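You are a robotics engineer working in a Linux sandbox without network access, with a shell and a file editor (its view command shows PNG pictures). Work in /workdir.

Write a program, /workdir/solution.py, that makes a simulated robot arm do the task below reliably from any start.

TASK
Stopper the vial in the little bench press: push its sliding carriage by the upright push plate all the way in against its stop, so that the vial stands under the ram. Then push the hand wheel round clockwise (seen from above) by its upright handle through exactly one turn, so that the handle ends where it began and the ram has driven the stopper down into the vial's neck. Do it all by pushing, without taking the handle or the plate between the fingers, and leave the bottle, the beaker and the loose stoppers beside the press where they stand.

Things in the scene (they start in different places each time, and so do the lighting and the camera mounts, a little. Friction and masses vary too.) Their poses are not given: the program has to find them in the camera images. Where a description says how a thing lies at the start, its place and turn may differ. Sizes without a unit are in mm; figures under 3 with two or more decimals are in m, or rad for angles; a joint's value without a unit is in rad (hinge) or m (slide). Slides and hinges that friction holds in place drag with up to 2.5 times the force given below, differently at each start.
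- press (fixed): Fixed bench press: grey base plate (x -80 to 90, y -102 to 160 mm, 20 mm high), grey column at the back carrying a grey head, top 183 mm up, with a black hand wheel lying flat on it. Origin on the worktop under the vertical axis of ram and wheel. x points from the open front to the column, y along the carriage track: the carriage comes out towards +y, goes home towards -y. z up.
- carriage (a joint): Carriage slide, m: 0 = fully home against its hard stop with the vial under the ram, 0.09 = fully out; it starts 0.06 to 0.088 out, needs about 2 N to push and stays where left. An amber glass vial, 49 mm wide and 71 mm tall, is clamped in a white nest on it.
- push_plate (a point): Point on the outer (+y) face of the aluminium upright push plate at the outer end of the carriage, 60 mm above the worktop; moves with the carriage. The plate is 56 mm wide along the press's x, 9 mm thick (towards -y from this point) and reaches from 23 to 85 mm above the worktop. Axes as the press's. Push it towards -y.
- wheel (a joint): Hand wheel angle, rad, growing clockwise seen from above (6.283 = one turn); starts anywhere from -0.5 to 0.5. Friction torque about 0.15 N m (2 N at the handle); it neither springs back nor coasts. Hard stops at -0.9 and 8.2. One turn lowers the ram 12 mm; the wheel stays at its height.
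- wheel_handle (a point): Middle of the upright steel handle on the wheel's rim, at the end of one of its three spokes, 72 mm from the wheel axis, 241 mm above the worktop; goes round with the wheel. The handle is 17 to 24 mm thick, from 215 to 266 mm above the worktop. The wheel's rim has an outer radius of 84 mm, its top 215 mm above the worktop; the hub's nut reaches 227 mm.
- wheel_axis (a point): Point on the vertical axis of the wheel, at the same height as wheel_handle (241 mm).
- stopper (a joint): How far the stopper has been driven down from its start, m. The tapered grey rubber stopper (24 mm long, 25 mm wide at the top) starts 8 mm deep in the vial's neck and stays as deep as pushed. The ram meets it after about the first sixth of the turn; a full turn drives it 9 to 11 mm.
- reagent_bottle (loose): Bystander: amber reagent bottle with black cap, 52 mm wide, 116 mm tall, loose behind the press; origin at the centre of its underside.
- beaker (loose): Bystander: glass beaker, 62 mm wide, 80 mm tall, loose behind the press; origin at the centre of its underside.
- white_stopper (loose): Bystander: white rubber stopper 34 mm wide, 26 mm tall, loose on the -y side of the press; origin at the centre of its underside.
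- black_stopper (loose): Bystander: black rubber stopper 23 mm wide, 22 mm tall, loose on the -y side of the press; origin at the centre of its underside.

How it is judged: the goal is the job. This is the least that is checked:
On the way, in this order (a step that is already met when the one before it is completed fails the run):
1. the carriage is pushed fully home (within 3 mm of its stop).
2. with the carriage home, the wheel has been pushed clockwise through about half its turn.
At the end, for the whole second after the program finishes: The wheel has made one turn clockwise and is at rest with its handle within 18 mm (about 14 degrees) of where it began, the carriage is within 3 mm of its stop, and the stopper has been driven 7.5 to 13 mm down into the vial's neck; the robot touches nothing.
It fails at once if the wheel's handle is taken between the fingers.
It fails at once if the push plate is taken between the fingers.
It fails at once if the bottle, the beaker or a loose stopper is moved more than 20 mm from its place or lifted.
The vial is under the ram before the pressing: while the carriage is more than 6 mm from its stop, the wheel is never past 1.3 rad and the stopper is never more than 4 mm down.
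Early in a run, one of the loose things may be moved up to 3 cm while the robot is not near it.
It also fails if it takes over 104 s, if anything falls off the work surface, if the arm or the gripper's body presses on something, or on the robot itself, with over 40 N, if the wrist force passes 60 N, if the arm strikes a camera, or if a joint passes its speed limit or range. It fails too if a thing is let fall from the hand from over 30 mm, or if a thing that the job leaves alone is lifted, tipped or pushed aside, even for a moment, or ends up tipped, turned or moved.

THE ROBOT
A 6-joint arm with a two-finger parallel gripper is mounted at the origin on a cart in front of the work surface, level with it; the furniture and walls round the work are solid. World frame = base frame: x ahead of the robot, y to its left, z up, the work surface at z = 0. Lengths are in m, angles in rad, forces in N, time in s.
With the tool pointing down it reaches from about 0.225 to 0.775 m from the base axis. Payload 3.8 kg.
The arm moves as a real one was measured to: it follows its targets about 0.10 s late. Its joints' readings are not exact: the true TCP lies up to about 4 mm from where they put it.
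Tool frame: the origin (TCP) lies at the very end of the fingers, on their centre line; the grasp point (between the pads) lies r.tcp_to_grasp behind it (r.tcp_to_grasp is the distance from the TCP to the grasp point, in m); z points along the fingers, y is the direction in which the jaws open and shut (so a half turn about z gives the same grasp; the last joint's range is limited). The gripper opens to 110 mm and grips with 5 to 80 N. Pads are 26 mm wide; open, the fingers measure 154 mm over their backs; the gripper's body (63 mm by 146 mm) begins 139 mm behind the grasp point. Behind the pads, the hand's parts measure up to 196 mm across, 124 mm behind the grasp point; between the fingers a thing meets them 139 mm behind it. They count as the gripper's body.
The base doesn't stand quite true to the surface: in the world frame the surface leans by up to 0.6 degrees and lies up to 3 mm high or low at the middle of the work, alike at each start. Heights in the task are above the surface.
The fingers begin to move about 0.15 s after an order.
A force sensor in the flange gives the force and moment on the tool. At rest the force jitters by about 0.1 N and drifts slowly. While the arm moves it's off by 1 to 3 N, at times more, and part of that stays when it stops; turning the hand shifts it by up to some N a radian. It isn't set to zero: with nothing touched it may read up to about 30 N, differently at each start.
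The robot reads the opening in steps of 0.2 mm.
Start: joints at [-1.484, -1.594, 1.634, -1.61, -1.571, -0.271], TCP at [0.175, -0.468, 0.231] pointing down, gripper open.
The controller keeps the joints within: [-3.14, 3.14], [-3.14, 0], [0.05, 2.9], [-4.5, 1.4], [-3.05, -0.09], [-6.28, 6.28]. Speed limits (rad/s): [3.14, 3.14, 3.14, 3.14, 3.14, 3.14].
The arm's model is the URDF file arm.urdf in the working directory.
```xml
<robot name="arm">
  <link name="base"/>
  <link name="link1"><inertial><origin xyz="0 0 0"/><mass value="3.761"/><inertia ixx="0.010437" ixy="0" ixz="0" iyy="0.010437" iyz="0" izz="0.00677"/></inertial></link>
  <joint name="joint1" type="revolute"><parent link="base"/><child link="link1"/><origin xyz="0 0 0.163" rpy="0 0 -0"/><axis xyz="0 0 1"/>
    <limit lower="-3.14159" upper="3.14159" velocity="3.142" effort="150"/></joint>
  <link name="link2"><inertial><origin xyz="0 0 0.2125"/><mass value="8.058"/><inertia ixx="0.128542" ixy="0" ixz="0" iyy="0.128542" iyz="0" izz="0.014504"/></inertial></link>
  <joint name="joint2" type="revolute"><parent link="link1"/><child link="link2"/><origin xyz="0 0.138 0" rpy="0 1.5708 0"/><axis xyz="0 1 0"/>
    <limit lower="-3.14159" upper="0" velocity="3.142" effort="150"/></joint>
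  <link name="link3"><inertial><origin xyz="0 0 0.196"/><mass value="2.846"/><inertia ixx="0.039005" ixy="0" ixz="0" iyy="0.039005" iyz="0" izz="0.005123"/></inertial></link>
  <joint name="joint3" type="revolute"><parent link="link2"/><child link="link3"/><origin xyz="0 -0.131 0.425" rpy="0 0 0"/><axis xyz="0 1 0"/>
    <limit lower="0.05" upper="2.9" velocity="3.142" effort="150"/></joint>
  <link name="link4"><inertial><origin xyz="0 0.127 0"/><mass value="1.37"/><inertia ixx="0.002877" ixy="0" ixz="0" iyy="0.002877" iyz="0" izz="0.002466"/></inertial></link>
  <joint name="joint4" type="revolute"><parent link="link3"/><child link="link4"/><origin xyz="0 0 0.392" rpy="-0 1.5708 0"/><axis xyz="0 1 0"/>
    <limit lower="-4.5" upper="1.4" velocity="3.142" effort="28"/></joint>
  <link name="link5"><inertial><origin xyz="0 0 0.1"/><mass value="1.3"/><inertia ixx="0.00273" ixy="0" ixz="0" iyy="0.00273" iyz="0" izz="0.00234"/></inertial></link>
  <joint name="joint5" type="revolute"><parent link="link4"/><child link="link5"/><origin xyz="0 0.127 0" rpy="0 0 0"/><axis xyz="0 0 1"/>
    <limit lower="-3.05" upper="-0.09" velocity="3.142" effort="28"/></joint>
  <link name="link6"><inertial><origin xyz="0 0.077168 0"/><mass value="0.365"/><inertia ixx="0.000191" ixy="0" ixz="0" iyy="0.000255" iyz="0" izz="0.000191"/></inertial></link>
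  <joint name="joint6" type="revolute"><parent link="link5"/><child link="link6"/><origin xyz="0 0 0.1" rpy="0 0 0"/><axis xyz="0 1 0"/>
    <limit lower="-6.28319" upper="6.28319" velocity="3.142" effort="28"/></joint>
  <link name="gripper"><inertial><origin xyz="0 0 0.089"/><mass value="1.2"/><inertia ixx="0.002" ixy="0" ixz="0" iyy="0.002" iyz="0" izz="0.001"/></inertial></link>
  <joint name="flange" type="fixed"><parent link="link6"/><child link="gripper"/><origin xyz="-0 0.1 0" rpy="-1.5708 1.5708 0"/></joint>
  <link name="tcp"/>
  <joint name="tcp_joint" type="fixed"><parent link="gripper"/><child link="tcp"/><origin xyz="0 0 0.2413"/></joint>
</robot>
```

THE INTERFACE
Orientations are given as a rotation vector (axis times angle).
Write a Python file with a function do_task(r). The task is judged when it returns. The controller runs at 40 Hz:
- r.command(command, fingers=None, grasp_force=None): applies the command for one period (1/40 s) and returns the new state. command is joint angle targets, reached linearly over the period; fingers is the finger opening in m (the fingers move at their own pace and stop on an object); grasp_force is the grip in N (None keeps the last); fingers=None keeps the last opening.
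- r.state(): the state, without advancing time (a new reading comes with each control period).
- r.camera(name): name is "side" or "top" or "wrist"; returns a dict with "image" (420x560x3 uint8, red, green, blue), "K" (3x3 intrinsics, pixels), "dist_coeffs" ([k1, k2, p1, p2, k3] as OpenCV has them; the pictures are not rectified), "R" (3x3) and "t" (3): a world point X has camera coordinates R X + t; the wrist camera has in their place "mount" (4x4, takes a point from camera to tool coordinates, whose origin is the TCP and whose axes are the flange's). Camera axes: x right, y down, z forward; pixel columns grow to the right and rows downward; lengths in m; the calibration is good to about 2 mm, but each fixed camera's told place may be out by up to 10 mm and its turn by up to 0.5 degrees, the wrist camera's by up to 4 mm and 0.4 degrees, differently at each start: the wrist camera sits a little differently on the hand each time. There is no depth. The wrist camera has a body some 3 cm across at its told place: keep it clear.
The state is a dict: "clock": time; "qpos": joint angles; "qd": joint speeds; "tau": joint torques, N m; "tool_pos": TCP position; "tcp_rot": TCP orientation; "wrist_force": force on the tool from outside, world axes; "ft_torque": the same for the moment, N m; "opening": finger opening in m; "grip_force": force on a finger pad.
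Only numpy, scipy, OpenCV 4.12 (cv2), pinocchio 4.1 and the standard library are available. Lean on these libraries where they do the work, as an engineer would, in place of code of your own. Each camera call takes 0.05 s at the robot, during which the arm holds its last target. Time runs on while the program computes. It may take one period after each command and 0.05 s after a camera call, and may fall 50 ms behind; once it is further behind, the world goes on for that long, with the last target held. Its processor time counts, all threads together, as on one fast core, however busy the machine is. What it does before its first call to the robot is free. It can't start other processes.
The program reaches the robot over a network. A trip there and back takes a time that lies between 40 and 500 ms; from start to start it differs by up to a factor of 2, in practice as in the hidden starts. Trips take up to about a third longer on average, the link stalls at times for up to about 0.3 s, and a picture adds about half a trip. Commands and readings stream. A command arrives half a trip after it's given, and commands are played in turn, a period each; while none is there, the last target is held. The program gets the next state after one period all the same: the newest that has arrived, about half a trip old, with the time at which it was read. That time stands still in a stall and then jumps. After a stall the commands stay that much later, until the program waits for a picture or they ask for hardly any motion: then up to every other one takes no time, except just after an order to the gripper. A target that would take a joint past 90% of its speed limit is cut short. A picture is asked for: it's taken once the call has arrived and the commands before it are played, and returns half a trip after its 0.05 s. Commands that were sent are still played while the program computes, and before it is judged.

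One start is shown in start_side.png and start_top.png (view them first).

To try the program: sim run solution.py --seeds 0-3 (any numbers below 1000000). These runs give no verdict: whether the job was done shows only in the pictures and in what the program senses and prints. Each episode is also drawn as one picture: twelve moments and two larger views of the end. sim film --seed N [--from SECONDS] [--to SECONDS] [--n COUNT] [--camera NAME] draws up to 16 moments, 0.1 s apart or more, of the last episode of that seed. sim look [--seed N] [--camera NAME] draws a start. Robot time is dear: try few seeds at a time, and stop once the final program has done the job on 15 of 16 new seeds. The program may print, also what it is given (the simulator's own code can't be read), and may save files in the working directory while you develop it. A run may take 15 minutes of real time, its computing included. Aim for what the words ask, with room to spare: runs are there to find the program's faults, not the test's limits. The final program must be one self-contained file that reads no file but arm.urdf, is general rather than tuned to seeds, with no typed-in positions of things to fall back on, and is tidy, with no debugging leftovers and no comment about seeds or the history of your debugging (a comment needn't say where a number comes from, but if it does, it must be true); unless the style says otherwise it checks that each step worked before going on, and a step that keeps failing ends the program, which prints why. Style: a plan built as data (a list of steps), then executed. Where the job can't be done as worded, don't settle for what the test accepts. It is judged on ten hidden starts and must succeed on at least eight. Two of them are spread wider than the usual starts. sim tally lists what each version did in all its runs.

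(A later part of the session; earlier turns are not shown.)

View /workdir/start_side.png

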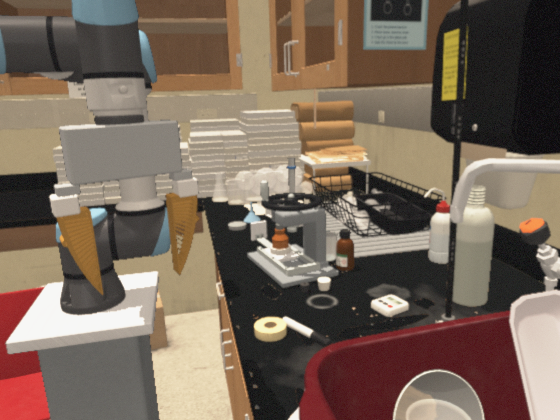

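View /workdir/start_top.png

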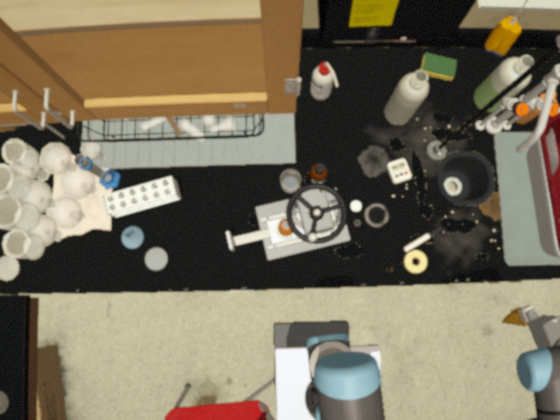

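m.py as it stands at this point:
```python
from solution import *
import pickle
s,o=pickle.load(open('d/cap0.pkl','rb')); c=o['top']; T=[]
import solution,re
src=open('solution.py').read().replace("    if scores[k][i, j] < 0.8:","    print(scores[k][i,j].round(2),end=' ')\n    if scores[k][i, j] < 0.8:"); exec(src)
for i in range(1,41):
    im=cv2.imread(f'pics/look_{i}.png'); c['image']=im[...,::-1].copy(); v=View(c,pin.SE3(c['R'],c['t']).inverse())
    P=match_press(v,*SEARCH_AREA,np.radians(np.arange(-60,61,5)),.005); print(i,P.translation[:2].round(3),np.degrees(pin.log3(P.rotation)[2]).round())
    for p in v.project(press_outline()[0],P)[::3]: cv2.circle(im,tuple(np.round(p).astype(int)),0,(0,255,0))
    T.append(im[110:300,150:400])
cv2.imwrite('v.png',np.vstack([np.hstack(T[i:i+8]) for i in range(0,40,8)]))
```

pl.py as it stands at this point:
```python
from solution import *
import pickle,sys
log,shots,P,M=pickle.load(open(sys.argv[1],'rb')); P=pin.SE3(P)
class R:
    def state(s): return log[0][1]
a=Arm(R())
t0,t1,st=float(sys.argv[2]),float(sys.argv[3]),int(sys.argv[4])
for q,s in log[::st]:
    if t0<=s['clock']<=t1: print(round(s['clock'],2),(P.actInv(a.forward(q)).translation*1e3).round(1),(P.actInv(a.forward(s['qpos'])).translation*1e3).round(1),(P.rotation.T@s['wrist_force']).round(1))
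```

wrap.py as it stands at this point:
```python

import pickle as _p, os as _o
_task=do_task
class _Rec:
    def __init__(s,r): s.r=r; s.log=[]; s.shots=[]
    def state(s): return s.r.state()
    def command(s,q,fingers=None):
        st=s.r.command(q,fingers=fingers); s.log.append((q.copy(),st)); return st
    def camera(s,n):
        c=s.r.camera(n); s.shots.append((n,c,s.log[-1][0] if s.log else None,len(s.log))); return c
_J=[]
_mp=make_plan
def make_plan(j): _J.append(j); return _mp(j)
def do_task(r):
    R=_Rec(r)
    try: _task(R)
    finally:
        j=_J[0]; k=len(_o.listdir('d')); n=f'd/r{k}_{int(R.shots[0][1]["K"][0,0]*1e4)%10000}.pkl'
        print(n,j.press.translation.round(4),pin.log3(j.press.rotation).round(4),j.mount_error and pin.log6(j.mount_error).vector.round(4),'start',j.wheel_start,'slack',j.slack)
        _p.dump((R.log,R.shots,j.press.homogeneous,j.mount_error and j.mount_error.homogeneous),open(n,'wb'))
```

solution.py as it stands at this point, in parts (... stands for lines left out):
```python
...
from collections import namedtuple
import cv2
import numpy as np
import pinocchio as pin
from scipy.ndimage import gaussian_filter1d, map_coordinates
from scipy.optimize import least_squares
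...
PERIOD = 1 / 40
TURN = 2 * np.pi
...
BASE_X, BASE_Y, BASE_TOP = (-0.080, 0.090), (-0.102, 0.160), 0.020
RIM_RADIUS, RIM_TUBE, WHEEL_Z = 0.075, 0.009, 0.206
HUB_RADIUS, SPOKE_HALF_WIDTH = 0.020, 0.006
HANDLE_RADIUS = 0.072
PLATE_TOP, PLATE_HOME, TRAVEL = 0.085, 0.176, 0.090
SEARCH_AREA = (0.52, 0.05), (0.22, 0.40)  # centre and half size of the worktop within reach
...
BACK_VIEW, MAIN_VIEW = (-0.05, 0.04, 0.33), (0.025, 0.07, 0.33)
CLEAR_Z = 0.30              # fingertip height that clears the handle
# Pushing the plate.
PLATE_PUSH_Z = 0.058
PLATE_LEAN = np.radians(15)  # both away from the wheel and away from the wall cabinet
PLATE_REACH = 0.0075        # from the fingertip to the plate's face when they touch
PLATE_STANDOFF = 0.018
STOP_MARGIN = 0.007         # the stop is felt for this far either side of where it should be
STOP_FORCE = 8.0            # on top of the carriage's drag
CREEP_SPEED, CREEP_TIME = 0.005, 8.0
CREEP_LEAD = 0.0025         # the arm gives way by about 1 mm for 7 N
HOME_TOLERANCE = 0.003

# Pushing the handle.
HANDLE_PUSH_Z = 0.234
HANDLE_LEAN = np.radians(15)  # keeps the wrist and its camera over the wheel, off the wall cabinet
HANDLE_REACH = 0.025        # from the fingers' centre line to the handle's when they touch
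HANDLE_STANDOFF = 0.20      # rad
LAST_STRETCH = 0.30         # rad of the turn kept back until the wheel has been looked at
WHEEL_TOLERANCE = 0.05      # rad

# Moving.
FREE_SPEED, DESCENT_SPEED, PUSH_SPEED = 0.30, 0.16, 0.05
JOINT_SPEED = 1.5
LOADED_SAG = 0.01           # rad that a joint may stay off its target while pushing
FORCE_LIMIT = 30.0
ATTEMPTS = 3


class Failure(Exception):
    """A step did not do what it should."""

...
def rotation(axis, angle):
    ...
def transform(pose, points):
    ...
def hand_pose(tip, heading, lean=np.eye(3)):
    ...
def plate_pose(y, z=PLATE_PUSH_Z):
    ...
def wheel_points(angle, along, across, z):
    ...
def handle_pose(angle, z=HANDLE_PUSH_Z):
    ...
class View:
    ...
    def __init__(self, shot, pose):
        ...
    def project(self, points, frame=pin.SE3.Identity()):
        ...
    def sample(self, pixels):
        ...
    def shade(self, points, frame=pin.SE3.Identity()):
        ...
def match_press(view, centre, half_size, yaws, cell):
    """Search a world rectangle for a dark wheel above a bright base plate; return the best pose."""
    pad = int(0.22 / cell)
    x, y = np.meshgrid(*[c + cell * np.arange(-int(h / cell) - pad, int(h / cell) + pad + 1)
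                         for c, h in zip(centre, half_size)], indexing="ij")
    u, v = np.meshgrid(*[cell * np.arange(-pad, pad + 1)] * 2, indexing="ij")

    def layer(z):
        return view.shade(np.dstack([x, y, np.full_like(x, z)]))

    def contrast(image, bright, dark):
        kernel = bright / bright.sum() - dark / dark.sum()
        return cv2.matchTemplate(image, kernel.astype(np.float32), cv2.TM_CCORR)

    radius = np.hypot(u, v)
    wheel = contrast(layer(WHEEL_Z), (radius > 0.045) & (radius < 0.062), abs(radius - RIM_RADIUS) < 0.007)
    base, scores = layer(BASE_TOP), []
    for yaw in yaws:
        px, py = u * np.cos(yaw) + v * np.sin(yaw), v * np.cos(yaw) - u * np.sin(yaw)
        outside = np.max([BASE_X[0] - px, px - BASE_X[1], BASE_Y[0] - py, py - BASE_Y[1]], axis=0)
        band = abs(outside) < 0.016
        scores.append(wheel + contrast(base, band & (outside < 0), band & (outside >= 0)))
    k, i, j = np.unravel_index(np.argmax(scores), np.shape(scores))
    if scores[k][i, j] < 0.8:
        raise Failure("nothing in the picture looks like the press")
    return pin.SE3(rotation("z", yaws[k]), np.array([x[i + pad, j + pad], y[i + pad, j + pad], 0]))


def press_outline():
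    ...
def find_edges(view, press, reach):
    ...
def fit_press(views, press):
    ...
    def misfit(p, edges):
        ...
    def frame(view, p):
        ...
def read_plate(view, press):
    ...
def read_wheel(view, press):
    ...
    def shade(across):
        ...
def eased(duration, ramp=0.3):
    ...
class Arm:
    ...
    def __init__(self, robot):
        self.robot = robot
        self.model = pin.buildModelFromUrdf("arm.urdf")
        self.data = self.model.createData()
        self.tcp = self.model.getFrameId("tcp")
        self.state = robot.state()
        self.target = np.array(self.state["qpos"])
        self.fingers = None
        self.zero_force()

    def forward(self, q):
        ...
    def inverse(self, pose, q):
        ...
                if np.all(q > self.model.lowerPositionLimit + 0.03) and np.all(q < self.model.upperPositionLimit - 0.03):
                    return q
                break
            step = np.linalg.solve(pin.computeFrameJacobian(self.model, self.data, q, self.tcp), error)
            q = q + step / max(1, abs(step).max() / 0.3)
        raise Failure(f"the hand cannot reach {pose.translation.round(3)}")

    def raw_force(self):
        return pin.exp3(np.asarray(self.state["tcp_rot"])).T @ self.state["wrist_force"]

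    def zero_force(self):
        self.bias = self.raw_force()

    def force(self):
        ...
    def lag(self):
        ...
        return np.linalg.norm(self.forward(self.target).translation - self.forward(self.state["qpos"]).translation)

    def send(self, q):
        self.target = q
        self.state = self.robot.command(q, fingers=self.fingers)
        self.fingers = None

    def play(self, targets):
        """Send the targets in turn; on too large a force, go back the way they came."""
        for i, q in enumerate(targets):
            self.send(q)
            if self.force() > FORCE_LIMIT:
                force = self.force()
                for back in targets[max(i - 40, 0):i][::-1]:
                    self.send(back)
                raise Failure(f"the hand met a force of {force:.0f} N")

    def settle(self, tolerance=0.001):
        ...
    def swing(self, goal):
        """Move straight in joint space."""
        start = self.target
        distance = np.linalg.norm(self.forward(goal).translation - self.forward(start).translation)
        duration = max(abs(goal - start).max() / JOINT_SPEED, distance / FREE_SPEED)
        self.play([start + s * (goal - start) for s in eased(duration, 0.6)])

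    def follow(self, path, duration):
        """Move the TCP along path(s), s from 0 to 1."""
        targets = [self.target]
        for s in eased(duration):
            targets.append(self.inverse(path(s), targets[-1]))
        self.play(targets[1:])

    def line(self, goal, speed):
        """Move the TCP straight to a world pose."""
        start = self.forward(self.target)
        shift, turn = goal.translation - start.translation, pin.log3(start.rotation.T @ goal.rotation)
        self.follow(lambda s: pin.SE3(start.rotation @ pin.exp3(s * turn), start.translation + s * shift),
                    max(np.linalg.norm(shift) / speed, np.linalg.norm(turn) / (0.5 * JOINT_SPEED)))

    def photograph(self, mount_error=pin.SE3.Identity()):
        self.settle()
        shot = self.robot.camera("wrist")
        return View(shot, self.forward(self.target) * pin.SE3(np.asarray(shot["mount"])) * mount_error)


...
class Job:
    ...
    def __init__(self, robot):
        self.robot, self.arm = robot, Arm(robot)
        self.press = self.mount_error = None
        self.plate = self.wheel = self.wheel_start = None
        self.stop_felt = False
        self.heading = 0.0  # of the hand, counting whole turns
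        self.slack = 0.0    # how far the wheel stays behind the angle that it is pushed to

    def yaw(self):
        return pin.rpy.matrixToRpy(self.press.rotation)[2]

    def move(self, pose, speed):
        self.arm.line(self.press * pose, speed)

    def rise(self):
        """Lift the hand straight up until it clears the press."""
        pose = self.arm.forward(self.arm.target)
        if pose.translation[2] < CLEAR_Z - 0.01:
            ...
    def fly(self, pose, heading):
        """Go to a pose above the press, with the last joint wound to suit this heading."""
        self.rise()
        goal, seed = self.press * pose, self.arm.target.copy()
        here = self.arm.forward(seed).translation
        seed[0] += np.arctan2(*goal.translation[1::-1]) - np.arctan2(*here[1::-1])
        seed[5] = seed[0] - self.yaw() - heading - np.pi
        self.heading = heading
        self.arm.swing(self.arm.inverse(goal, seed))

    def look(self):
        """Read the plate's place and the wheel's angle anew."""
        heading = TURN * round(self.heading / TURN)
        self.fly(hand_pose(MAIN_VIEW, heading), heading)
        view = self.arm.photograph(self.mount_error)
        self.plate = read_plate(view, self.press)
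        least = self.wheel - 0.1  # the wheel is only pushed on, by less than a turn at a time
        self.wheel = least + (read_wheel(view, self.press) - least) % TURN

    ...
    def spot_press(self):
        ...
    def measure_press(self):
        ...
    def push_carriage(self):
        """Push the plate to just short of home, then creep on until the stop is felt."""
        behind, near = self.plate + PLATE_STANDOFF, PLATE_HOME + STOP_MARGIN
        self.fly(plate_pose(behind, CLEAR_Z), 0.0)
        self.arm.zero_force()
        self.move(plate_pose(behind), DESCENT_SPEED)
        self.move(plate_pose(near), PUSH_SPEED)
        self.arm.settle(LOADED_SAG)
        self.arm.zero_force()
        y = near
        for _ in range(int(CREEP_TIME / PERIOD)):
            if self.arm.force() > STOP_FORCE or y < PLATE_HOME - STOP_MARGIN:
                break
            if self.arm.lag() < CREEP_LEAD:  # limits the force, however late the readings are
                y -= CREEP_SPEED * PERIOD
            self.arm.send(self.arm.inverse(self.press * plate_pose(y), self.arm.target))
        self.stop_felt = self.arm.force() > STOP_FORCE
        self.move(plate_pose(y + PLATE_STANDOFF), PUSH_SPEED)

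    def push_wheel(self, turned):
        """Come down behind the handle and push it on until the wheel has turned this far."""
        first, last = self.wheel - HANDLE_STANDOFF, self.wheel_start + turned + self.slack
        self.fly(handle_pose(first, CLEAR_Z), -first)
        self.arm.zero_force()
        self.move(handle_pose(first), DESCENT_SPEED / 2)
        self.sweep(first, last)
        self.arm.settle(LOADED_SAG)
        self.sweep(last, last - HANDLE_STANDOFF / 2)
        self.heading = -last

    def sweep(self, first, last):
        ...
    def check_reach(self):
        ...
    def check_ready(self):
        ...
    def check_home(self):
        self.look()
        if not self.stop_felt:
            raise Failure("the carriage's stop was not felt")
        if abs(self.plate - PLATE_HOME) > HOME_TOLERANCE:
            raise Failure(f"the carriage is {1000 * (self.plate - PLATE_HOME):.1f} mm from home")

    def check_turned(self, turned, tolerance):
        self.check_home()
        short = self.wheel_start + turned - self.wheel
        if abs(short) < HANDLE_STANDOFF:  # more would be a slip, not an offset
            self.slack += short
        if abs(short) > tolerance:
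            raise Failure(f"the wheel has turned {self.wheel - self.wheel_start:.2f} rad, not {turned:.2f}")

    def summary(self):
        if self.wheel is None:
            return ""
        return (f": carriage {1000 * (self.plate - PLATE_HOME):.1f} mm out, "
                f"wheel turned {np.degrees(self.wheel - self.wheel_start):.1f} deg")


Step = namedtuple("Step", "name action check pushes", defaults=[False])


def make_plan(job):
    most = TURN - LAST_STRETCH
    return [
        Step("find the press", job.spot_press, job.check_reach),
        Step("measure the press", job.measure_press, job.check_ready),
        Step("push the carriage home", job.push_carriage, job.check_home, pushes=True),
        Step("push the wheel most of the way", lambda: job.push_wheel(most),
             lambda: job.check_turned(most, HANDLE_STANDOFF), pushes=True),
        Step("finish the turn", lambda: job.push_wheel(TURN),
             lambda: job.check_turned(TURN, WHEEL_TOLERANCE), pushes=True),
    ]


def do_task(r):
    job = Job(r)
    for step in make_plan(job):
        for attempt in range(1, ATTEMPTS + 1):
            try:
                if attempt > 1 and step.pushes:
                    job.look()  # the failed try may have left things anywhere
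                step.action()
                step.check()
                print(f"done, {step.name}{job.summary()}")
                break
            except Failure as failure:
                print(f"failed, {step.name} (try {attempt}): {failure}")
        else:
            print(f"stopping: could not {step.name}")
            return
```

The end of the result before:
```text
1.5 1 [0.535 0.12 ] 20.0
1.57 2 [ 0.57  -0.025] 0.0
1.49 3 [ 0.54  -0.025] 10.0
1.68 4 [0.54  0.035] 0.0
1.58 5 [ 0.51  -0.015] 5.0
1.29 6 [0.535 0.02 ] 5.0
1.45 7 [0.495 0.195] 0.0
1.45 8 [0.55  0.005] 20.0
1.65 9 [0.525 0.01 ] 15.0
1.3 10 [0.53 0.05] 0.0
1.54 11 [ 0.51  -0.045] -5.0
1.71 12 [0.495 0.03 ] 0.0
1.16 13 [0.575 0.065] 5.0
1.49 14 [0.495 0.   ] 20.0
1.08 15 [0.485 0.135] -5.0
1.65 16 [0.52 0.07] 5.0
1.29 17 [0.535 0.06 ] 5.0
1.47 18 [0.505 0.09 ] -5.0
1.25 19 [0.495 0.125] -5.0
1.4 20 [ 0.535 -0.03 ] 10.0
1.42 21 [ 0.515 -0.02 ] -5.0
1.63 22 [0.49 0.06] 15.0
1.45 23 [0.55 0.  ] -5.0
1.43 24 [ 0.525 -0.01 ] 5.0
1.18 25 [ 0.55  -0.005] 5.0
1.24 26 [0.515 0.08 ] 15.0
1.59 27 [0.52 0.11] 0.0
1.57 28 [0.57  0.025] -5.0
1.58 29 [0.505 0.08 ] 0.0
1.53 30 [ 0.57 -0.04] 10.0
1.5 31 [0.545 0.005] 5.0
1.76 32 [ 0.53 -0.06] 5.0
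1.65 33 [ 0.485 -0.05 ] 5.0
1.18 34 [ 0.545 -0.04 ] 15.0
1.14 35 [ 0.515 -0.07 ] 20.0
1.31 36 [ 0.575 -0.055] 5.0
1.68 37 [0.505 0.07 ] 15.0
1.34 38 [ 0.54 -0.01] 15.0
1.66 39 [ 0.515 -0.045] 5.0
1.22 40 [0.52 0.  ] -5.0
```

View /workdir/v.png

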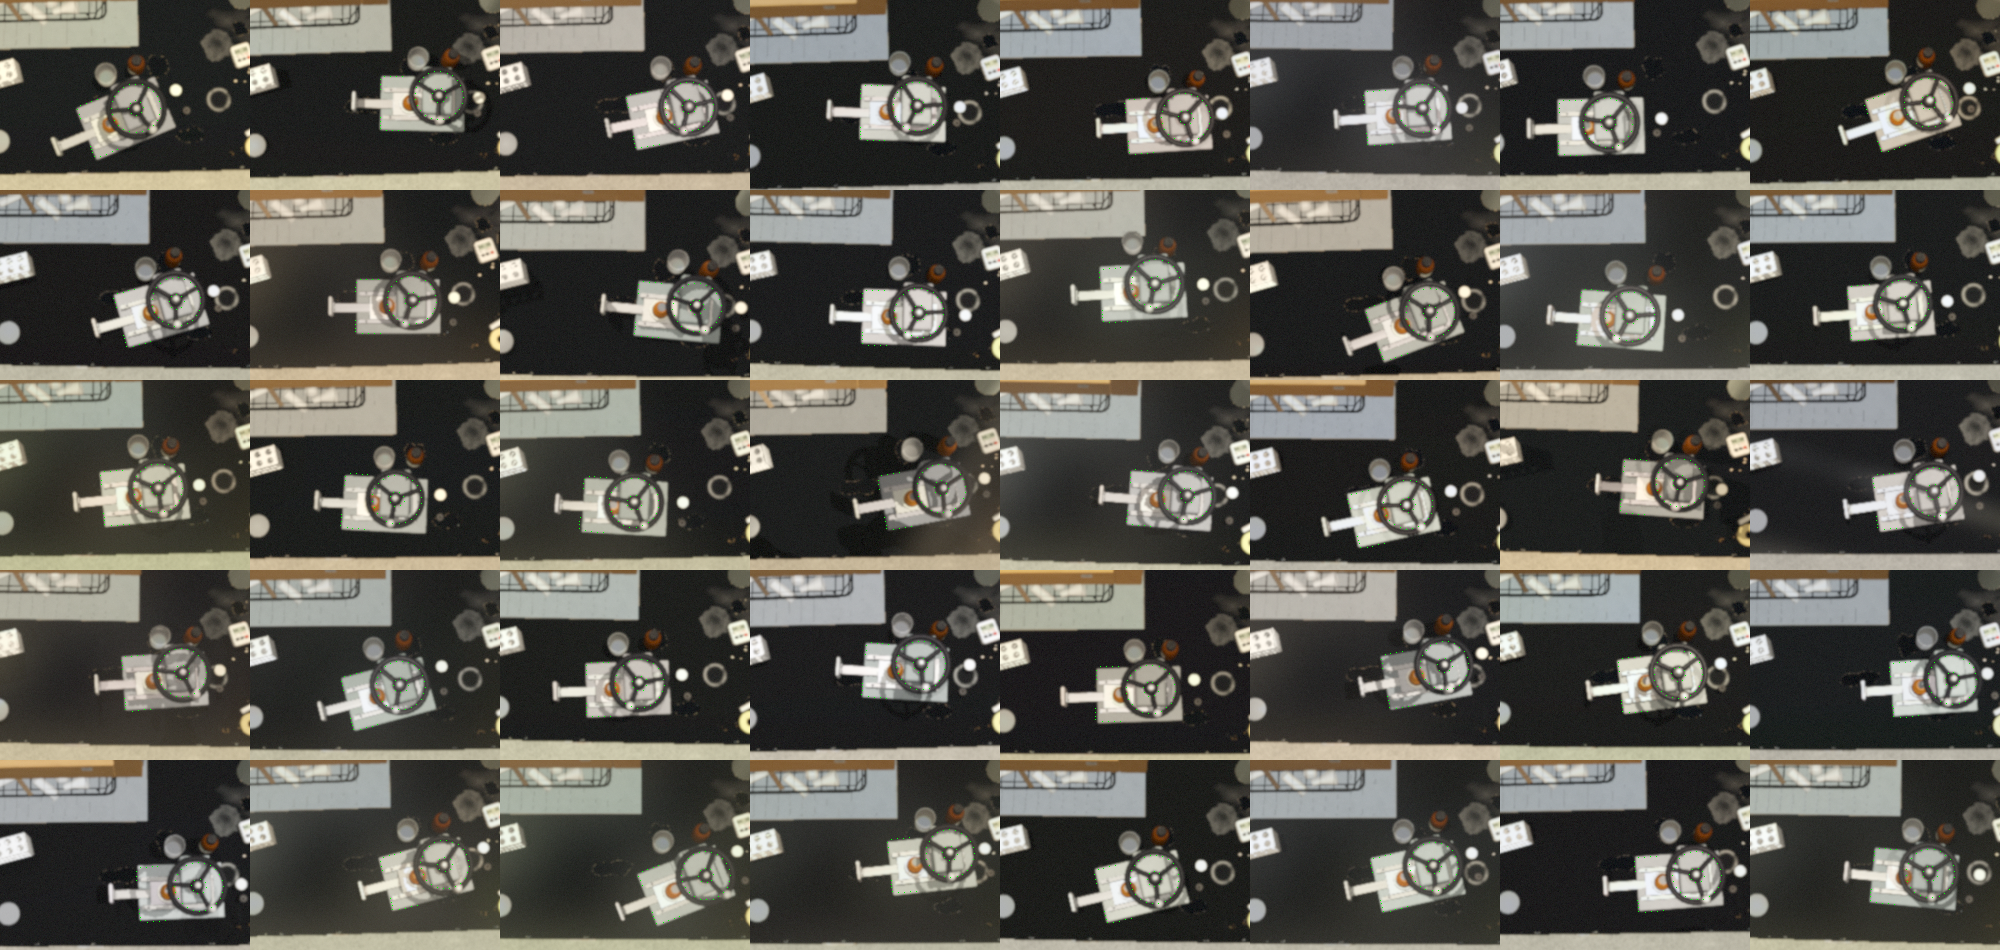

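```bash
cd /workdir; sed -i 's/if scores\[k\]\[i, j\] < 0.8:/if scores[k][i, j] < 0.6:/' solution.py; cat solution.py wrap.py > dev.py; for s in 13 15 30 7 35; do sim run dev.py --seeds $s; done
```

```text
seed 13: ran (47.44 s, 0.07 s of it while the program computed)
  peaks (forces smoothed over 0.04 s; joint_speed as a share of its limit): {'wrist_N': 16.22, 'joint_speed': 0.48}
  printed:
    done, find the press
    done, measure the press: carriage 67.0 mm out, wheel turned 0.0 deg
    done, push the carriage home: carriage 0.3 mm out, wheel turned -0.0 deg
    failed, push the wheel most of the way (try 1): the hand met a force of 30 N
    failed, push the wheel most of the way (try 2): the hand met a force of 30 N
    failed, push the wheel most of the way (try 3): the hand met a force of 30 N
    stopping: could not push the wheel most of the way
    d/r5_752.pkl [0.5393 0.0605 0.0007] [-0.0092  0.007   0.0362] [-0.0015  0.      0.0007 -0.0021 -0.0027 -0.0004] start 0.28000000000000025 slack 0.0
seed 13 drawn, picture: /workdir/pics/film_6_13.png
1 run
seed 15: ran (41.09 s)
  peaks (forces smoothed over 0.04 s; joint_speed as a share of its limit): {'wrist_N': 18.19, 'joint_speed': 0.48}
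  printed:
    done, find the press
    done, measure the press: carriage 69.8 mm out, wheel turned 0.0 deg
    done, push the carriage home: carriage 0.3 mm out, wheel turned -0.0 deg
    done, push the wheel most of the way: carriage 0.3 mm out, wheel turned 343.0 deg
    done, finish the turn: carriage 0.3 mm out, wheel turned 360.0 deg
    d/r6_752.pkl [4.690e-01 1.261e-01 2.000e-04] [-0.0116  0.0041 -0.0702] [0.0035 0.0022 0.0005 0.0081 0.0029 0.0001] start 0.41000000000000014 slack -0.004000000000000448
seed 15 drawn, picture: /workdir/pics/film_7_15.png
1 run
seed 30: ran (40.59 s, 0.06 s of it while the program computed)
  peaks (forces smoothed over 0.04 s; joint_speed as a share of its limit): {'wrist_N': 19.53, 'joint_speed': 0.48}
  printed:
    done, find the press
    done, measure the press: carriage 63.8 mm out, wheel turned 0.0 deg
    done, push the carriage home: carriage -0.5 mm out, wheel turned -0.1 deg
    done, push the wheel most of the way: carriage -0.3 mm out, wheel turned 343.4 deg
    done, finish the turn: carriage -0.3 mm out, wheel turned 360.0 deg
    d/r7_752.pkl [ 0.5438 -0.047  -0.0008] [-0.008   0.0084  0.2039] [-0.0004 -0.0012 -0.0011 -0.0022  0.0047  0.0008] start 0.09399999999999986 slack -0.009604897606805274
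seed 30 drawn, picture: /workdir/pics/film_8_30.png
1 run
seed 7: ran (42.49 s)
  peaks (forces smoothed over 0.04 s; joint_speed as a share of its limit): {'wrist_N': 17.71, 'joint_speed': 0.48}
  printed:
    done, find the press
    done, measure the press: carriage 66.3 mm out, wheel turned 0.0 deg
    done, push the carriage home: carriage 0.3 mm out, wheel turned -0.1 deg
    done, push the wheel most of the way: carriage 0.5 mm out, wheel turned 342.7 deg
    done, finish the turn: carriage 0.5 mm out, wheel turned 360.0 deg
    d/r8_752.pkl [ 4.692e-01  1.573e-01 -4.000e-04] [-0.009   0.0066  0.0222] [ 0.0018  0.0007 -0.0003  0.0049 -0.0012 -0.0004] start -0.3423951023931959 slack 0.0019999999999997797
seed 7 drawn, picture: /workdir/pics/film_9_7.png
1 run
seed 35: ran (40.29 s)
  peaks (forces smoothed over 0.04 s; joint_speed as a share of its limit): {'wrist_N': 25.12, 'joint_speed': 0.49}
  printed:
    done, find the press
    done, measure the press: carriage 78.5 mm out, wheel turned 0.0 deg
    done, push the carriage home: carriage 0.0 mm out, wheel turned 0.0 deg
    done, push the wheel most of the way: carriage 0.0 mm out, wheel turned 344.0 deg
    done, finish the turn: carriage 0.0 mm out, wheel turned 360.2 deg
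    d/r9_752.pkl [ 0.5014 -0.0865 -0.0011] [-0.0055  0.0066  0.3843] [-0.0011 -0.0011 -0.0015  0.0022  0.0043  0.0008] start -0.33839510239319637 slack -0.02400000000000091
seed 35 drawn, picture: /workdir/pics/film_10_35.png
1 run
```

```bash
cd /workdir; cat > m.py <<'E'
from solution import *
import pickle,glob
np.set_printoptions(suppress=True,precision=1)
for f in ['d/r%d_752.pkl'%i for i in range(4,10)]:
    log,shots,P,M=pickle.load(open(f,'rb'))
    R=np.array([pin.exp3(np.array(s['tcp_rot'])) for q,s in log]);F=np.array([s['wrist_force'] for q,s in log]);t=np.array([s['clock'] for q,s in log])
    A=np.concatenate([np.tile(np.eye(3),(len(R),1,1)),R],2)
    idx=[0]+[s[3]-1 for s in shots[1:3]]
    p=np.linalg.lstsq(A[idx].reshape(-1,6),F[idx].ravel(),rcond=.05)[0]
    e=np.linalg.norm(F-A@p,axis=1); z=np.array([s['tool_pos'][2] for q,s in log])
    print(f,p,'free',e[z>.28].max(),'wheel',e[(z>.2)&(z<.25)&(t>15)].max(),'all',e.max())
E
python3 m.py; python3 pl.py d/r9*.pkl 12 16 4
```

```text
d/r4_752.pkl [ 2.3  0.5 -5.3  4.9  2.9  5.3] free 4.733602777993714 wheel 6.036456741544813 all 18.73834232105257
d/r5_752.pkl [ 0.6 14.   2.   1.  -2.3 -2. ] free 7.189014545483034 wheel 5.543848895696787 all 17.379241541354027
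d/r6_752.pkl [-2.5 -3.   1.6  1.3  1.3 -1.6] free 3.609334179443741 wheel 5.051488776830006 all 18.529941393372816
d/r7_752.pkl [ 2.4 -7.1  3.6  1.2 -0.4 -3.6] free 3.759983099386938 wheel 5.096811880156798 all 19.809121192328153
d/r8_752.pkl [-0.  -7.   0.3  0.3  1.4 -0.3] free 4.382137676812929 wheel 5.744881944800227 all 18.459009351013716
d/r9_752.pkl [-3.7  1.2 -0.4 -1.2 -0.7  0.4] free 4.78082903774715 wheel 6.379934614051441 all 26.950900740687846
12.08 [  3.  190.8  58. ] [  2.9 204.6  57.8] [-8.1  7.8 -1.2]
12.19 [  3.  190.5  58. ] [  2.8 199.2  57.8] [-8.3  7.7 -1.3]
12.28 [  3.  190.5  58. ] [  2.8 195.1  57.8] [-7.6  7.7 -0.8]
12.39 [  3.  190.5  58. ] [  2.8 191.6  57.8] [-7.3  6.7 -0.7]
12.47 [  3.  190.5  58. ] [  2.8 190.9  57.8] [-7.4  7.8 -0.5]
12.57 [  3.  190.1  58. ] [  2.8 190.8  57.8] [-7.4  7.7 -0.5]
12.68 [  3.  189.6  58. ] [  2.8 190.7  57.8] [-7.6  7.7 -0.3]
12.76 [  3.  189.1  58. ] [  2.8 190.7  57.8] [-7.3  7.6 -0.3]
12.88 [  3.  188.6  58. ] [  2.8 190.4  57.8] [-7.4  7.3 -0.5]
12.98 [  3.  188.1  58. ] [  2.8 189.9  57.8] [-7.1  7.1 -0.8]
13.07 [  3.  187.6  58. ] [  2.8 189.5  57.8] [-7.6  7.2 -0.7]
13.19 [  3.  187.1  58. ] [  2.8 188.9  57.8] [-7.7  7.3 -1. ]
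13.28 [  3.  186.6  58. ] [  2.8 188.4  57.8] [-7.8  7.3 -1. ]
13.39 [  3.  186.1  58. ] [  2.8 187.9  57.8] [-7.8  7.3 -1.7]
13.48 [  3.  185.6  58. ] [  2.8 187.4  57.8] [-7.5  6.6 -1.1]
13.59 [  3.  185.1  58. ] [  2.8 186.9  57.8] [-7.8  7.1 -1.8]
13.69 [  3.  184.6  58. ] [  2.8 186.4  57.8] [-7.6  7.1 -1.5]
13.78 [  3.  184.1  58. ] [  2.8 186.   57.8] [-7.3  7.3 -1.3]
13.88 [  3.  183.6  58. ] [  2.8 185.5  57.8] [-7.9  6.9 -0.9]
13.99 [  3.  183.1  58. ] [  2.8 184.9  57.8] [-7.7  7.2 -1.6]
14.09 [  3.  182.6  58. ] [  2.8 184.4  57.8] [-7.8  7.4 -1.5]
14.19 [  3.  182.1  58. ] [  2.8 183.9  57.8] [-7.5  7.3 -1.6]
14.29 [  3.  181.6  58. ] [  2.8 183.4  57.8] [-7.8  8.2 -1.6]
14.39 [  3.  181.1  58. ] [  2.8 183.2  57.7] [-9.  11.7  0.7]
14.47 [  3.  180.7  58. ] [  2.8 183.1  57.6] [-10.5  14.6   2.3]
14.47 [  3.  181.3  58. ] [  2.8 183.1  57.6] [-10.5  14.6   2.3]
14.69 [  3.  184.7  58. ] [  2.9 182.7  57.5] [-14.3  22.3   7.8]
14.75 [  3.  189.7  58. ] [  2.9 182.7  57.5] [-14.1  22.4   8. ]
14.89 [  3.  194.8  58. ] [  2.9 182.7  57.5] [-14.6  24.    8.5]
14.97 [  3.  198.2  58. ] [  2.9 182.7  57.5] [-14.7  24.3   9.1]
15.09 [  3.  198.7  58. ] [  2.8 183.5  57.7] [-8.9  8.5  0.1]
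15.16 [  3.  198.7  58.5] [  3.  185.2  58. ] [-5.1  3.5 -1.8]
15.28 [  2.9 198.7  69.1] [  3.  191.1  58. ] [-5.5  4.  -1.7]
15.39 [  2.7 198.6  96.1] [  3. 196.  58.] [-5.9  4.8 -1.6]
15.49 [  2.5 198.5 126.6] [  3.  198.3  58. ] [-5.2  3.9 -1.1]
15.58 [  2.3 198.3 157.1] [  2.9 198.7  58.5] [-5.   3.8 -2.6]
15.68 [  2.  198.2 187.6] [  2.5 198.9  65.3] [-5.3  4.5 -5.2]
15.79 [  1.8 198.1 218.1] [  2.7 198.6  91.7] [-4.8  5.  -2.6]
15.89 [  1.6 198.  248.6] [  2.9 198.4 121.6] [-4.5  4.5 -1.1]
15.97 [  1.3 197.8 278.6] [  2.8 198.2 147. ] [-4.5  3.3 -1.3]
```

```bash
cd /workdir; python3 - <<'E'
s=open('solution.py').read()
def rep(a,b):
    global s
    assert a in s,a
    s=s.replace(a,b)
rep('''        self.fingers = None
        self.zero_force()
''','''        self.fingers = None  # an order to the gripper, sent with the next target
        self.idle_readings = []
        self.learn_offset()
''')
a=s.index("    def raw_force"); b=s.index("    def lag")
s=s[:a]+'''    def offset_terms(self):
        """The force sensor's offset is one part fixed in the world and one that turns with the hand."""
        return np.c_[np.eye(3), pin.exp3(np.asarray(self.state["tcp_rot"]))]

    def learn_offset(self):
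        """Refit the offset with the present reading; the hand must be at rest and touch nothing."""
        self.idle_readings.append((self.offset_terms(), self.state["wrist_force"]))
        terms, forces = zip(*self.idle_readings)
        self.offset = np.linalg.lstsq(np.vstack(terms), np.concatenate(forces), rcond=0.05)[0]

    def force(self):
        """The force on the hand, in world axes."""
        return self.state["wrist_force"] - self.offset_terms() @ self.offset

'''+s[b:]
rep('''    def play(self, targets):''','''    def play(self, targets, force_limit=FORCE_LIMIT):''')
rep('''            if self.force() > FORCE_LIMIT:
                force = self.force()
''','''            force = np.linalg.norm(self.force())
            if force > force_limit:
''')
rep("def follow(self, path, duration):","def follow(self, path, duration, force_limit=FORCE_LIMIT):")
rep("self.play(targets[1:])","self.play(targets[1:], force_limit)")
rep("def line(self, goal, speed):","def line(self, goal, speed, force_limit=FORCE_LIMIT):")
rep('''        self.follow(lambda s: pin.SE3(start.rotation @ pin.exp3(s * turn), start.translation + s * shift),
                    max(np.linalg.norm(shift) / speed, np.linalg.norm(turn) / (0.5 * JOINT_SPEED)))
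''','''        duration = max(np.linalg.norm(shift) / speed, np.linalg.norm(turn) / (0.5 * JOINT_SPEED))
        self.follow(lambda s: pin.SE3(start.rotation @ pin.exp3(s * turn), start.translation + s * shift),
                    duration, force_limit)
''')
rep('''        self.settle()
        shot =''','''        self.settle()
        self.learn_offset()
        shot =''')
rep('''    def move(self, pose, speed):
        self.arm.line(self.press * pose, speed)''','''    def move(self, pose, speed, force_limit=FORCE_LIMIT):
        self.arm.line(self.press * pose, speed, force_limit)''')
a=s.index("        self.arm.zero_force()\n        self.move(plate_pose(behind)"); b=s.index("    def push_wheel")
s=s[:a]+'''        self.move(plate_pose(behind), DESCENT_SPEED)
        self.move(plate_pose(near), PUSH_SPEED)
        self.arm.settle(LOADED_SAG)
        y, drag = near, self.arm.force()
        for _ in range(int(CREEP_TIME / PERIOD)):
            self.stop_felt = (self.arm.force() - drag) @ self.press.rotation[:, 1] > STOP_FORCE
            if self.stop_felt or y < PLATE_HOME - STOP_MARGIN:
                break
            if self.arm.lag() < CREEP_LEAD:  # limits the force, however late the readings are
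                y -= CREEP_SPEED * PERIOD
            self.arm.send(self.arm.inverse(self.press * plate_pose(y), self.arm.target))
        # Late readings of the stop's force must not halt the retreat.
        self.move(plate_pose(y + PLATE_STANDOFF), PUSH_SPEED, force_limit=np.inf)
        self.arm.settle()

'''+s[b:]
rep("        self.arm.zero_force()\n","")
rep("HOME_TOLERANCE = 0.003","HOME_TOLERANCE = 0.002")
rep("CREEP_SPEED, CREEP_TIME = 0.005, 8.0","CREEP_SPEED, CREEP_TIME = 0.004, 8.0")
rep("FORCE_LIMIT = 30.0","FORCE_LIMIT = 25.0")
rep("# the arm gives way by about 1 mm for 7 N","# the arm gives way by about 1 mm for 8 N")
a=s.index("Step = namedtuple"); b=s.index("def do_task")
s=s[:a]+'''# A step's `goal` is passed to its action and its check. One that `pushes` looks again before a retry.
Step = namedtuple("Step", "name action check goal pushes", defaults=[(), False])

PLAN = [
    Step("find the press", Job.spot_press, Job.check_reach),
    Step("measure the press", Job.measure_press, Job.check_ready),
    Step("push the carriage home", Job.push_carriage, Job.check_home, pushes=True),
    Step("push the wheel most of the way", Job.push_wheel, Job.check_turned,
         goal=(Turn(TURN - LAST_STRETCH, tolerance=HANDLE_STANDOFF),), pushes=True),
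    Step("finish the turn", Job.push_wheel, Job.check_turned,
         goal=(Turn(TURN, tolerance=WHEEL_TOLERANCE),), pushes=True),
]


'''+s[b:]
rep("# A step's `goal`",'Turn = namedtuple("Turn", "angle tolerance")\n# A step\'s `goal`')
rep("make_plan(job)","PLAN")
rep("step.action()","step.action(job, *step.goal)"); rep("step.check()","step.check(job, *step.goal)")
rep("def push_wheel(self, turned):","def push_wheel(self, turn):"); rep("self.wheel_start + turned + self.slack","self.wheel_start + turn.angle + self.slack")
rep("def check_turned(self, turned, tolerance):","def check_turned(self, turn):"); rep("self.wheel_start + turned -","self.wheel_start + turn.angle -")
rep("> tolerance:\n            raise Failure(f\"the wheel","> turn.tolerance:\n            raise Failure(f\"the wheel"); rep("{turned:.2f}","{turn.angle:.2f}")
rep('''        self.fly(handle_pose(first, CLEAR_Z), -first)''','''        self.fly(handle_pose(first, CLEAR_Z), -first)''')
rep('''        self.sweep(first, last)
        self.arm.settle''','''        self.sweep(first, last)
        self.arm.settle''')
rep('''        self.heading = -last

''','''
''')
rep('''        self.heading = 0.0  # of the hand, counting whole turns
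        self.slack = 0.0    #''','''        self.slack = 0.0  #''')
rep("        self.heading = heading\n","")
rep('''        heading = TURN * round(self.heading / TURN)
''','''        q = self.arm.target
        heading = TURN * round((q[0] - q[5] - self.yaw() - np.pi) / TURN)  # the nearest whole turn
''')
open('solution.py','w').write(s)
w=open('wrap.py').read()
w=w.replace("_mp=make_plan\ndef make_plan(j): _J.append(j); return _mp(j)\n","_i=Job.__init__\ndef _init(j,r): _J.append(j); _i(j,r)\nJob.__init__=_init\n")
open('wrap.py','w').write(w)
E
cat solution.py wrap.py > dev.py; for s in 13 20 25; do sim run dev.py --seeds $s; done; sed -n 1,85p solution.py; sed -n '/- the job/,$p' solution.py
```

```text
seed 13: ran (42.27 s, 0.07 s of it while the program computed)
  peaks (forces smoothed over 0.04 s; joint_speed as a share of its limit): {'wrist_N': 16.0, 'joint_speed': 0.48}
  printed:
    done, find the press
    done, measure the press: carriage 67.0 mm out, wheel turned 0.0 deg
    done, push the carriage home: carriage 0.3 mm out, wheel turned -0.1 deg
    done, push the wheel most of the way: carriage 0.5 mm out, wheel turned 342.7 deg
    done, finish the turn: carriage 0.5 mm out, wheel turned 360.3 deg
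    d/r10_752.pkl [0.5393 0.0605 0.0007] [-0.0092  0.007   0.0362] [-0.0015  0.      0.0007 -0.0021 -0.0027 -0.0004] start 0.28000000000000025 slack -0.00360489760680327
seed 13 drawn, picture: /workdir/pics/film_11_13.png
1 run
seed 20: ran (40.12 s, 0.05 s of it while the program computed)
  peaks (forces smoothed over 0.04 s; joint_speed as a share of its limit): {'wrist_N': 15.54, 'joint_speed': 0.48}
  printed:
    done, find the press
    done, measure the press: carriage 72.5 mm out, wheel turned 0.0 deg
    done, push the carriage home: carriage -0.5 mm out, wheel turned -0.2 deg
    done, push the wheel most of the way: carriage -0.5 mm out, wheel turned 343.0 deg
    done, finish the turn: carriage -0.5 mm out, wheel turned 360.1 deg
    d/r11_752.pkl [ 5.133e-01 -6.120e-02  4.000e-04] [-0.0094  0.007   0.1708] [-0.0006  0.0015  0.0006  0.006   0.0032  0.0004] start 0.1160000000000001 slack -0.005604897606804826
seed 20 drawn, picture: /workdir/pics/film_12_20.png
1 run
seed 25: ran (40.87 s)
  peaks (forces smoothed over 0.04 s; joint_speed as a share of its limit): {'wrist_N': 18.73, 'joint_speed': 0.48}
  printed:
    done, find the press
    done, measure the press: carriage 70.0 mm out, wheel turned 0.0 deg
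    done, push the carriage home: carriage 0.0 mm out, wheel turned -0.0 deg
    done, push the wheel most of the way: carriage 0.0 mm out, wheel turned 343.3 deg
    done, finish the turn: carriage 0.0 mm out, wheel turned 359.9 deg
    d/r12_752.pkl [ 5.279e-01 -3.330e-02  4.000e-04] [-0.007   0.0063  0.0932] [ 0.0023 -0.001   0.0003 -0.0004  0.0043  0.0006] start -0.36039510239319483 slack -0.005999999999998451
seed 25 drawn, picture: /workdir/pics/film_13_25.png
1 run
"""Stopper the vial: push the press's carriage home, then push its hand wheel round once.

The top camera finds the press roughly and two wrist pictures fix its pose. All pushing
is done with the back of one finger of the shut hand. Every push is checked in a new
wrist picture. Units are m, rad, s and N; places are in the press's frame unless said.
"""
from collections import namedtuple

import cv2
import numpy as np
import pinocchio as pin
from scipy.ndimage import gaussian_filter1d, map_coordinates
from scipy.optimize import least_squares

cv2.setNumThreads(1)

PERIOD = 1 / 40
TURN = 2 * np.pi

# The press.
BASE_X, BASE_Y, BASE_TOP = (-0.080, 0.090), (-0.102, 0.160), 0.020
RIM_RADIUS, RIM_TUBE, WHEEL_Z = 0.075, 0.009, 0.206
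HUB_RADIUS, SPOKE_HALF_WIDTH = 0.020, 0.006
HANDLE_RADIUS = 0.072
PLATE_TOP, PLATE_HOME, TRAVEL = 0.085, 0.176, 0.090

SEARCH_AREA = (0.52, 0.05), (0.22, 0.40)  # centre and half size of the worktop within reach

# Looking: fingertip places for the wrist pictures.
BACK_VIEW, MAIN_VIEW = (-0.05, 0.04, 0.33), (0.025, 0.07, 0.33)
CLEAR_Z = 0.30              # fingertip height that clears the handle

# Pushing the plate.
PLATE_PUSH_Z = 0.058
PLATE_LEAN = np.radians(15)  # both away from the wheel and away from the wall cabinet
PLATE_REACH = 0.0075        # from the fingertip to the plate's face when they touch
PLATE_STANDOFF = 0.018
STOP_MARGIN = 0.007         # the stop is felt for this far either side of where it should be
STOP_FORCE = 8.0            # on top of the carriage's drag
CREEP_SPEED, CREEP_TIME = 0.004, 8.0
CREEP_LEAD = 0.0025         # the arm gives way by about 1 mm for 8 N
HOME_TOLERANCE = 0.002

# Pushing the handle.
HANDLE_PUSH_Z = 0.234
HANDLE_LEAN = np.radians(15)  # keeps the wrist and its camera over the wheel, off the wall cabinet
HANDLE_REACH = 0.025        # from the fingers' centre line to the handle's when they touch
HANDLE_STANDOFF = 0.20      # rad
LAST_STRETCH = 0.30         # rad of the turn kept back until the wheel has been looked at
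WHEEL_TOLERANCE = 0.05      # rad

# Moving.
FREE_SPEED, DESCENT_SPEED, PUSH_SPEED = 0.30, 0.16, 0.05
JOINT_SPEED = 1.5
LOADED_SAG = 0.01           # rad that a joint may stay off its target while pushing
FORCE_LIMIT = 25.0
ATTEMPTS = 3


class Failure(Exception):
    """A step did not do what it should."""


# ---------------------------------------------------------------- geometry

def rotation(axis, angle):
    return pin.utils.rotate(axis, float(angle))


def transform(pose, points):
    return points @ pose.rotation.T + pose.translation


def hand_pose(tip, heading, lean=np.eye(3)):
    """The hand pointing down, its x axis along `heading`, then leaned in its own frame."""
    return pin.SE3(rotation("z", heading) @ rotation("x", np.pi) @ lean, np.array(tip, float))


def plate_pose(y, z=PLATE_PUSH_Z):
    """The hand as it touches a push plate whose face is at y."""
    return hand_pose((0.003, y + PLATE_REACH, z), 0, rotation("y", PLATE_LEAN) @ rotation("x", -PLATE_LEAN))


def wheel_points(angle, along, across, z):
    """Points `along` the spoke at this wheel angle and `across` it, clockwise."""
# ---------------------------------------------------------------- the job

class Job:
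    """What is known about the press, and the actions and checks that the plan is made of."""

    def __init__(self, robot):
        self.robot, self.arm = robot, Arm(robot)
        self.press = self.mount_error = None
        self.plate = self.wheel = self.wheel_start = None
        self.stop_felt = False
        self.slack = 0.0  # how far the wheel stays behind the angle that it is pushed to

    def yaw(self):
        return pin.rpy.matrixToRpy(self.press.rotation)[2]

    def move(self, pose, speed, force_limit=FORCE_LIMIT):
        self.arm.line(self.press * pose, speed, force_limit)

    def rise(self):
        """Lift the hand straight up until it clears the press."""
        pose = self.arm.forward(self.arm.target)
        if pose.translation[2] < CLEAR_Z - 0.01:
            pose.translation = np.r_[pose.translation[:2], CLEAR_Z]
            self.arm.line(pose, FREE_SPEED)

    def fly(self, pose, heading):
        """Go to a pose above the press, with the last joint wound to suit this heading."""
        self.rise()
        goal, seed = self.press * pose, self.arm.target.copy()
        here = self.arm.forward(seed).translation
        seed[0] += np.arctan2(*goal.translation[1::-1]) - np.arctan2(*here[1::-1])
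        seed[5] = seed[0] - self.yaw() - heading - np.pi
        self.arm.swing(self.arm.inverse(goal, seed))

    def look(self):
        """Read the plate's place and the wheel's angle anew."""
        q = self.arm.target
        heading = TURN * round((q[0] - q[5] - self.yaw() - np.pi) / TURN)  # the nearest whole turn
        self.fly(hand_pose(MAIN_VIEW, heading), heading)
        view = self.arm.photograph(self.mount_error)
        self.plate = read_plate(view, self.press)
        least = self.wheel - 0.1  # the wheel is only pushed on, by less than a turn at a time
        self.wheel = least + (read_wheel(view, self.press) - least) % TURN

    # Actions.

    def spot_press(self):
        shot = self.robot.camera("top")
        view = View(shot, pin.SE3(np.asarray(shot["R"]), np.asarray(shot["t"])).inverse())
        self.press = match_press(view, *SEARCH_AREA, np.radians(np.arange(-60, 61, 5)), 0.005)

    def measure_press(self):
        """Take two pictures half a turn of the hand apart, which shows up the mount error."""
        self.arm.fingers = 0.0
        views = []
        for tip, heading in ((BACK_VIEW, -np.pi), (MAIN_VIEW, 0.0)):
            self.fly(hand_pose(tip, heading), heading)
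            views.append(self.arm.photograph())
        main = views[-1]
        rough = match_press(main, self.press.translation[:2], (0.045, 0.045),
                            self.yaw() + np.radians(np.arange(-10, 11, 2)), 0.003)
        self.press, self.mount_error = fit_press(views, rough)
        main.pose = main.pose * self.mount_error
        self.plate = read_plate(main, self.press)
        self.wheel = self.wheel_start = (read_wheel(main, self.press) + np.pi) % TURN - np.pi

    def push_carriage(self):
        """Push the plate to just short of home, then creep on until the stop is felt."""
        behind, near = self.plate + PLATE_STANDOFF, PLATE_HOME + STOP_MARGIN
        self.fly(plate_pose(behind, CLEAR_Z), 0.0)
        self.move(plate_pose(behind), DESCENT_SPEED)
        self.move(plate_pose(near), PUSH_SPEED)
        self.arm.settle(LOADED_SAG)
        y, drag = near, self.arm.force()
        for _ in range(int(CREEP_TIME / PERIOD)):
            self.stop_felt = (self.arm.force() - drag) @ self.press.rotation[:, 1] > STOP_FORCE
            if self.stop_felt or y < PLATE_HOME - STOP_MARGIN:
                break
            if self.arm.lag() < CREEP_LEAD:  # limits the force, however late the readings are
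                y -= CREEP_SPEED * PERIOD
            self.arm.send(self.arm.inverse(self.press * plate_pose(y), self.arm.target))
        # Late readings of the stop's force must not halt the retreat.
        self.move(plate_pose(y + PLATE_STANDOFF), PUSH_SPEED, force_limit=np.inf)
        self.arm.settle()

    def push_wheel(self, turn):
        """Come down behind the handle and push it on until the wheel has turned this far."""
        first, last = self.wheel - HANDLE_STANDOFF, self.wheel_start + turn.angle + self.slack
        self.fly(handle_pose(first, CLEAR_Z), -first)
        self.move(handle_pose(first), DESCENT_SPEED / 2)
        self.sweep(first, last)
        self.arm.settle(LOADED_SAG)
        self.sweep(last, last - HANDLE_STANDOFF / 2)

    def sweep(self, first, last):
        self.arm.follow(lambda s: self.press * handle_pose(first + s * (last - first)),
                        abs(last - first) * HANDLE_RADIUS / PUSH_SPEED)

    # Checks.

    def check_reach(self):
        if not 0.3 < np.linalg.norm(self.press.translation) < 0.72:
            raise Failure("the press is out of reach")

    def check_ready(self):
        if self.arm.state["opening"] > 0.003:
            raise Failure("the fingers have not shut")
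        if abs(self.wheel_start) > 0.9:
            raise Failure(f"the wheel seems to start at {self.wheel_start:.2f} rad")

    def check_home(self):
        self.look()
        if not self.stop_felt:
            raise Failure("the carriage's stop was not felt")
        if abs(self.plate - PLATE_HOME) > HOME_TOLERANCE:
            raise Failure(f"the carriage is {1000 * (self.plate - PLATE_HOME):.1f} mm from home")

    def check_turned(self, turn):
        self.check_home()
        short = self.wheel_start + turn.angle - self.wheel
        if abs(short) < HANDLE_STANDOFF:  # more would be a slip, not an offset
            self.slack += short
        if abs(short) > turn.tolerance:
            raise Failure(f"the wheel has turned {self.wheel - self.wheel_start:.2f} rad, not {turn.angle:.2f}")

    def summary(self):
        if self.wheel is None:
            return ""
        return (f": carriage {1000 * (self.plate - PLATE_HOME):.1f} mm out, "
                f"wheel turned {np.degrees(self.wheel - self.wheel_start):.1f} deg")


Turn = namedtuple("Turn", "angle tolerance")
# A step's `goal` is passed to its action and its check. One that `pushes` looks again before a retry.
Step = namedtuple("Step", "name action check goal pushes", defaults=[(), False])

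PLAN = [
    Step("find the press", Job.spot_press, Job.check_reach),
    Step("measure the press", Job.measure_press, Job.check_ready),
    Step("push the carriage home", Job.push_carriage, Job.check_home, pushes=True),
    Step("push the wheel most of the way", Job.push_wheel, Job.check_turned,
         goal=(Turn(TURN - LAST_STRETCH, tolerance=HANDLE_STANDOFF),), pushes=True),
    Step("finish the turn", Job.push_wheel, Job.check_turned,
         goal=(Turn(TURN, tolerance=WHEEL_TOLERANCE),), pushes=True),
]


def do_task(r):
    job = Job(r)
    for step in PLAN:
        for attempt in range(1, ATTEMPTS + 1):
            try:
                if attempt > 1 and step.pushes:
                    job.look()  # the failed try may have left things anywhere
                step.action(job, *step.goal)
                step.check(job, *step.goal)
                print(f"done, {step.name}{job.summary()}")
                break
            except Failure as failure:
                print(f"failed, {step.name} (try {attempt}): {failure}")
        else:
            print(f"stopping: could not {step.name}")
            return
```

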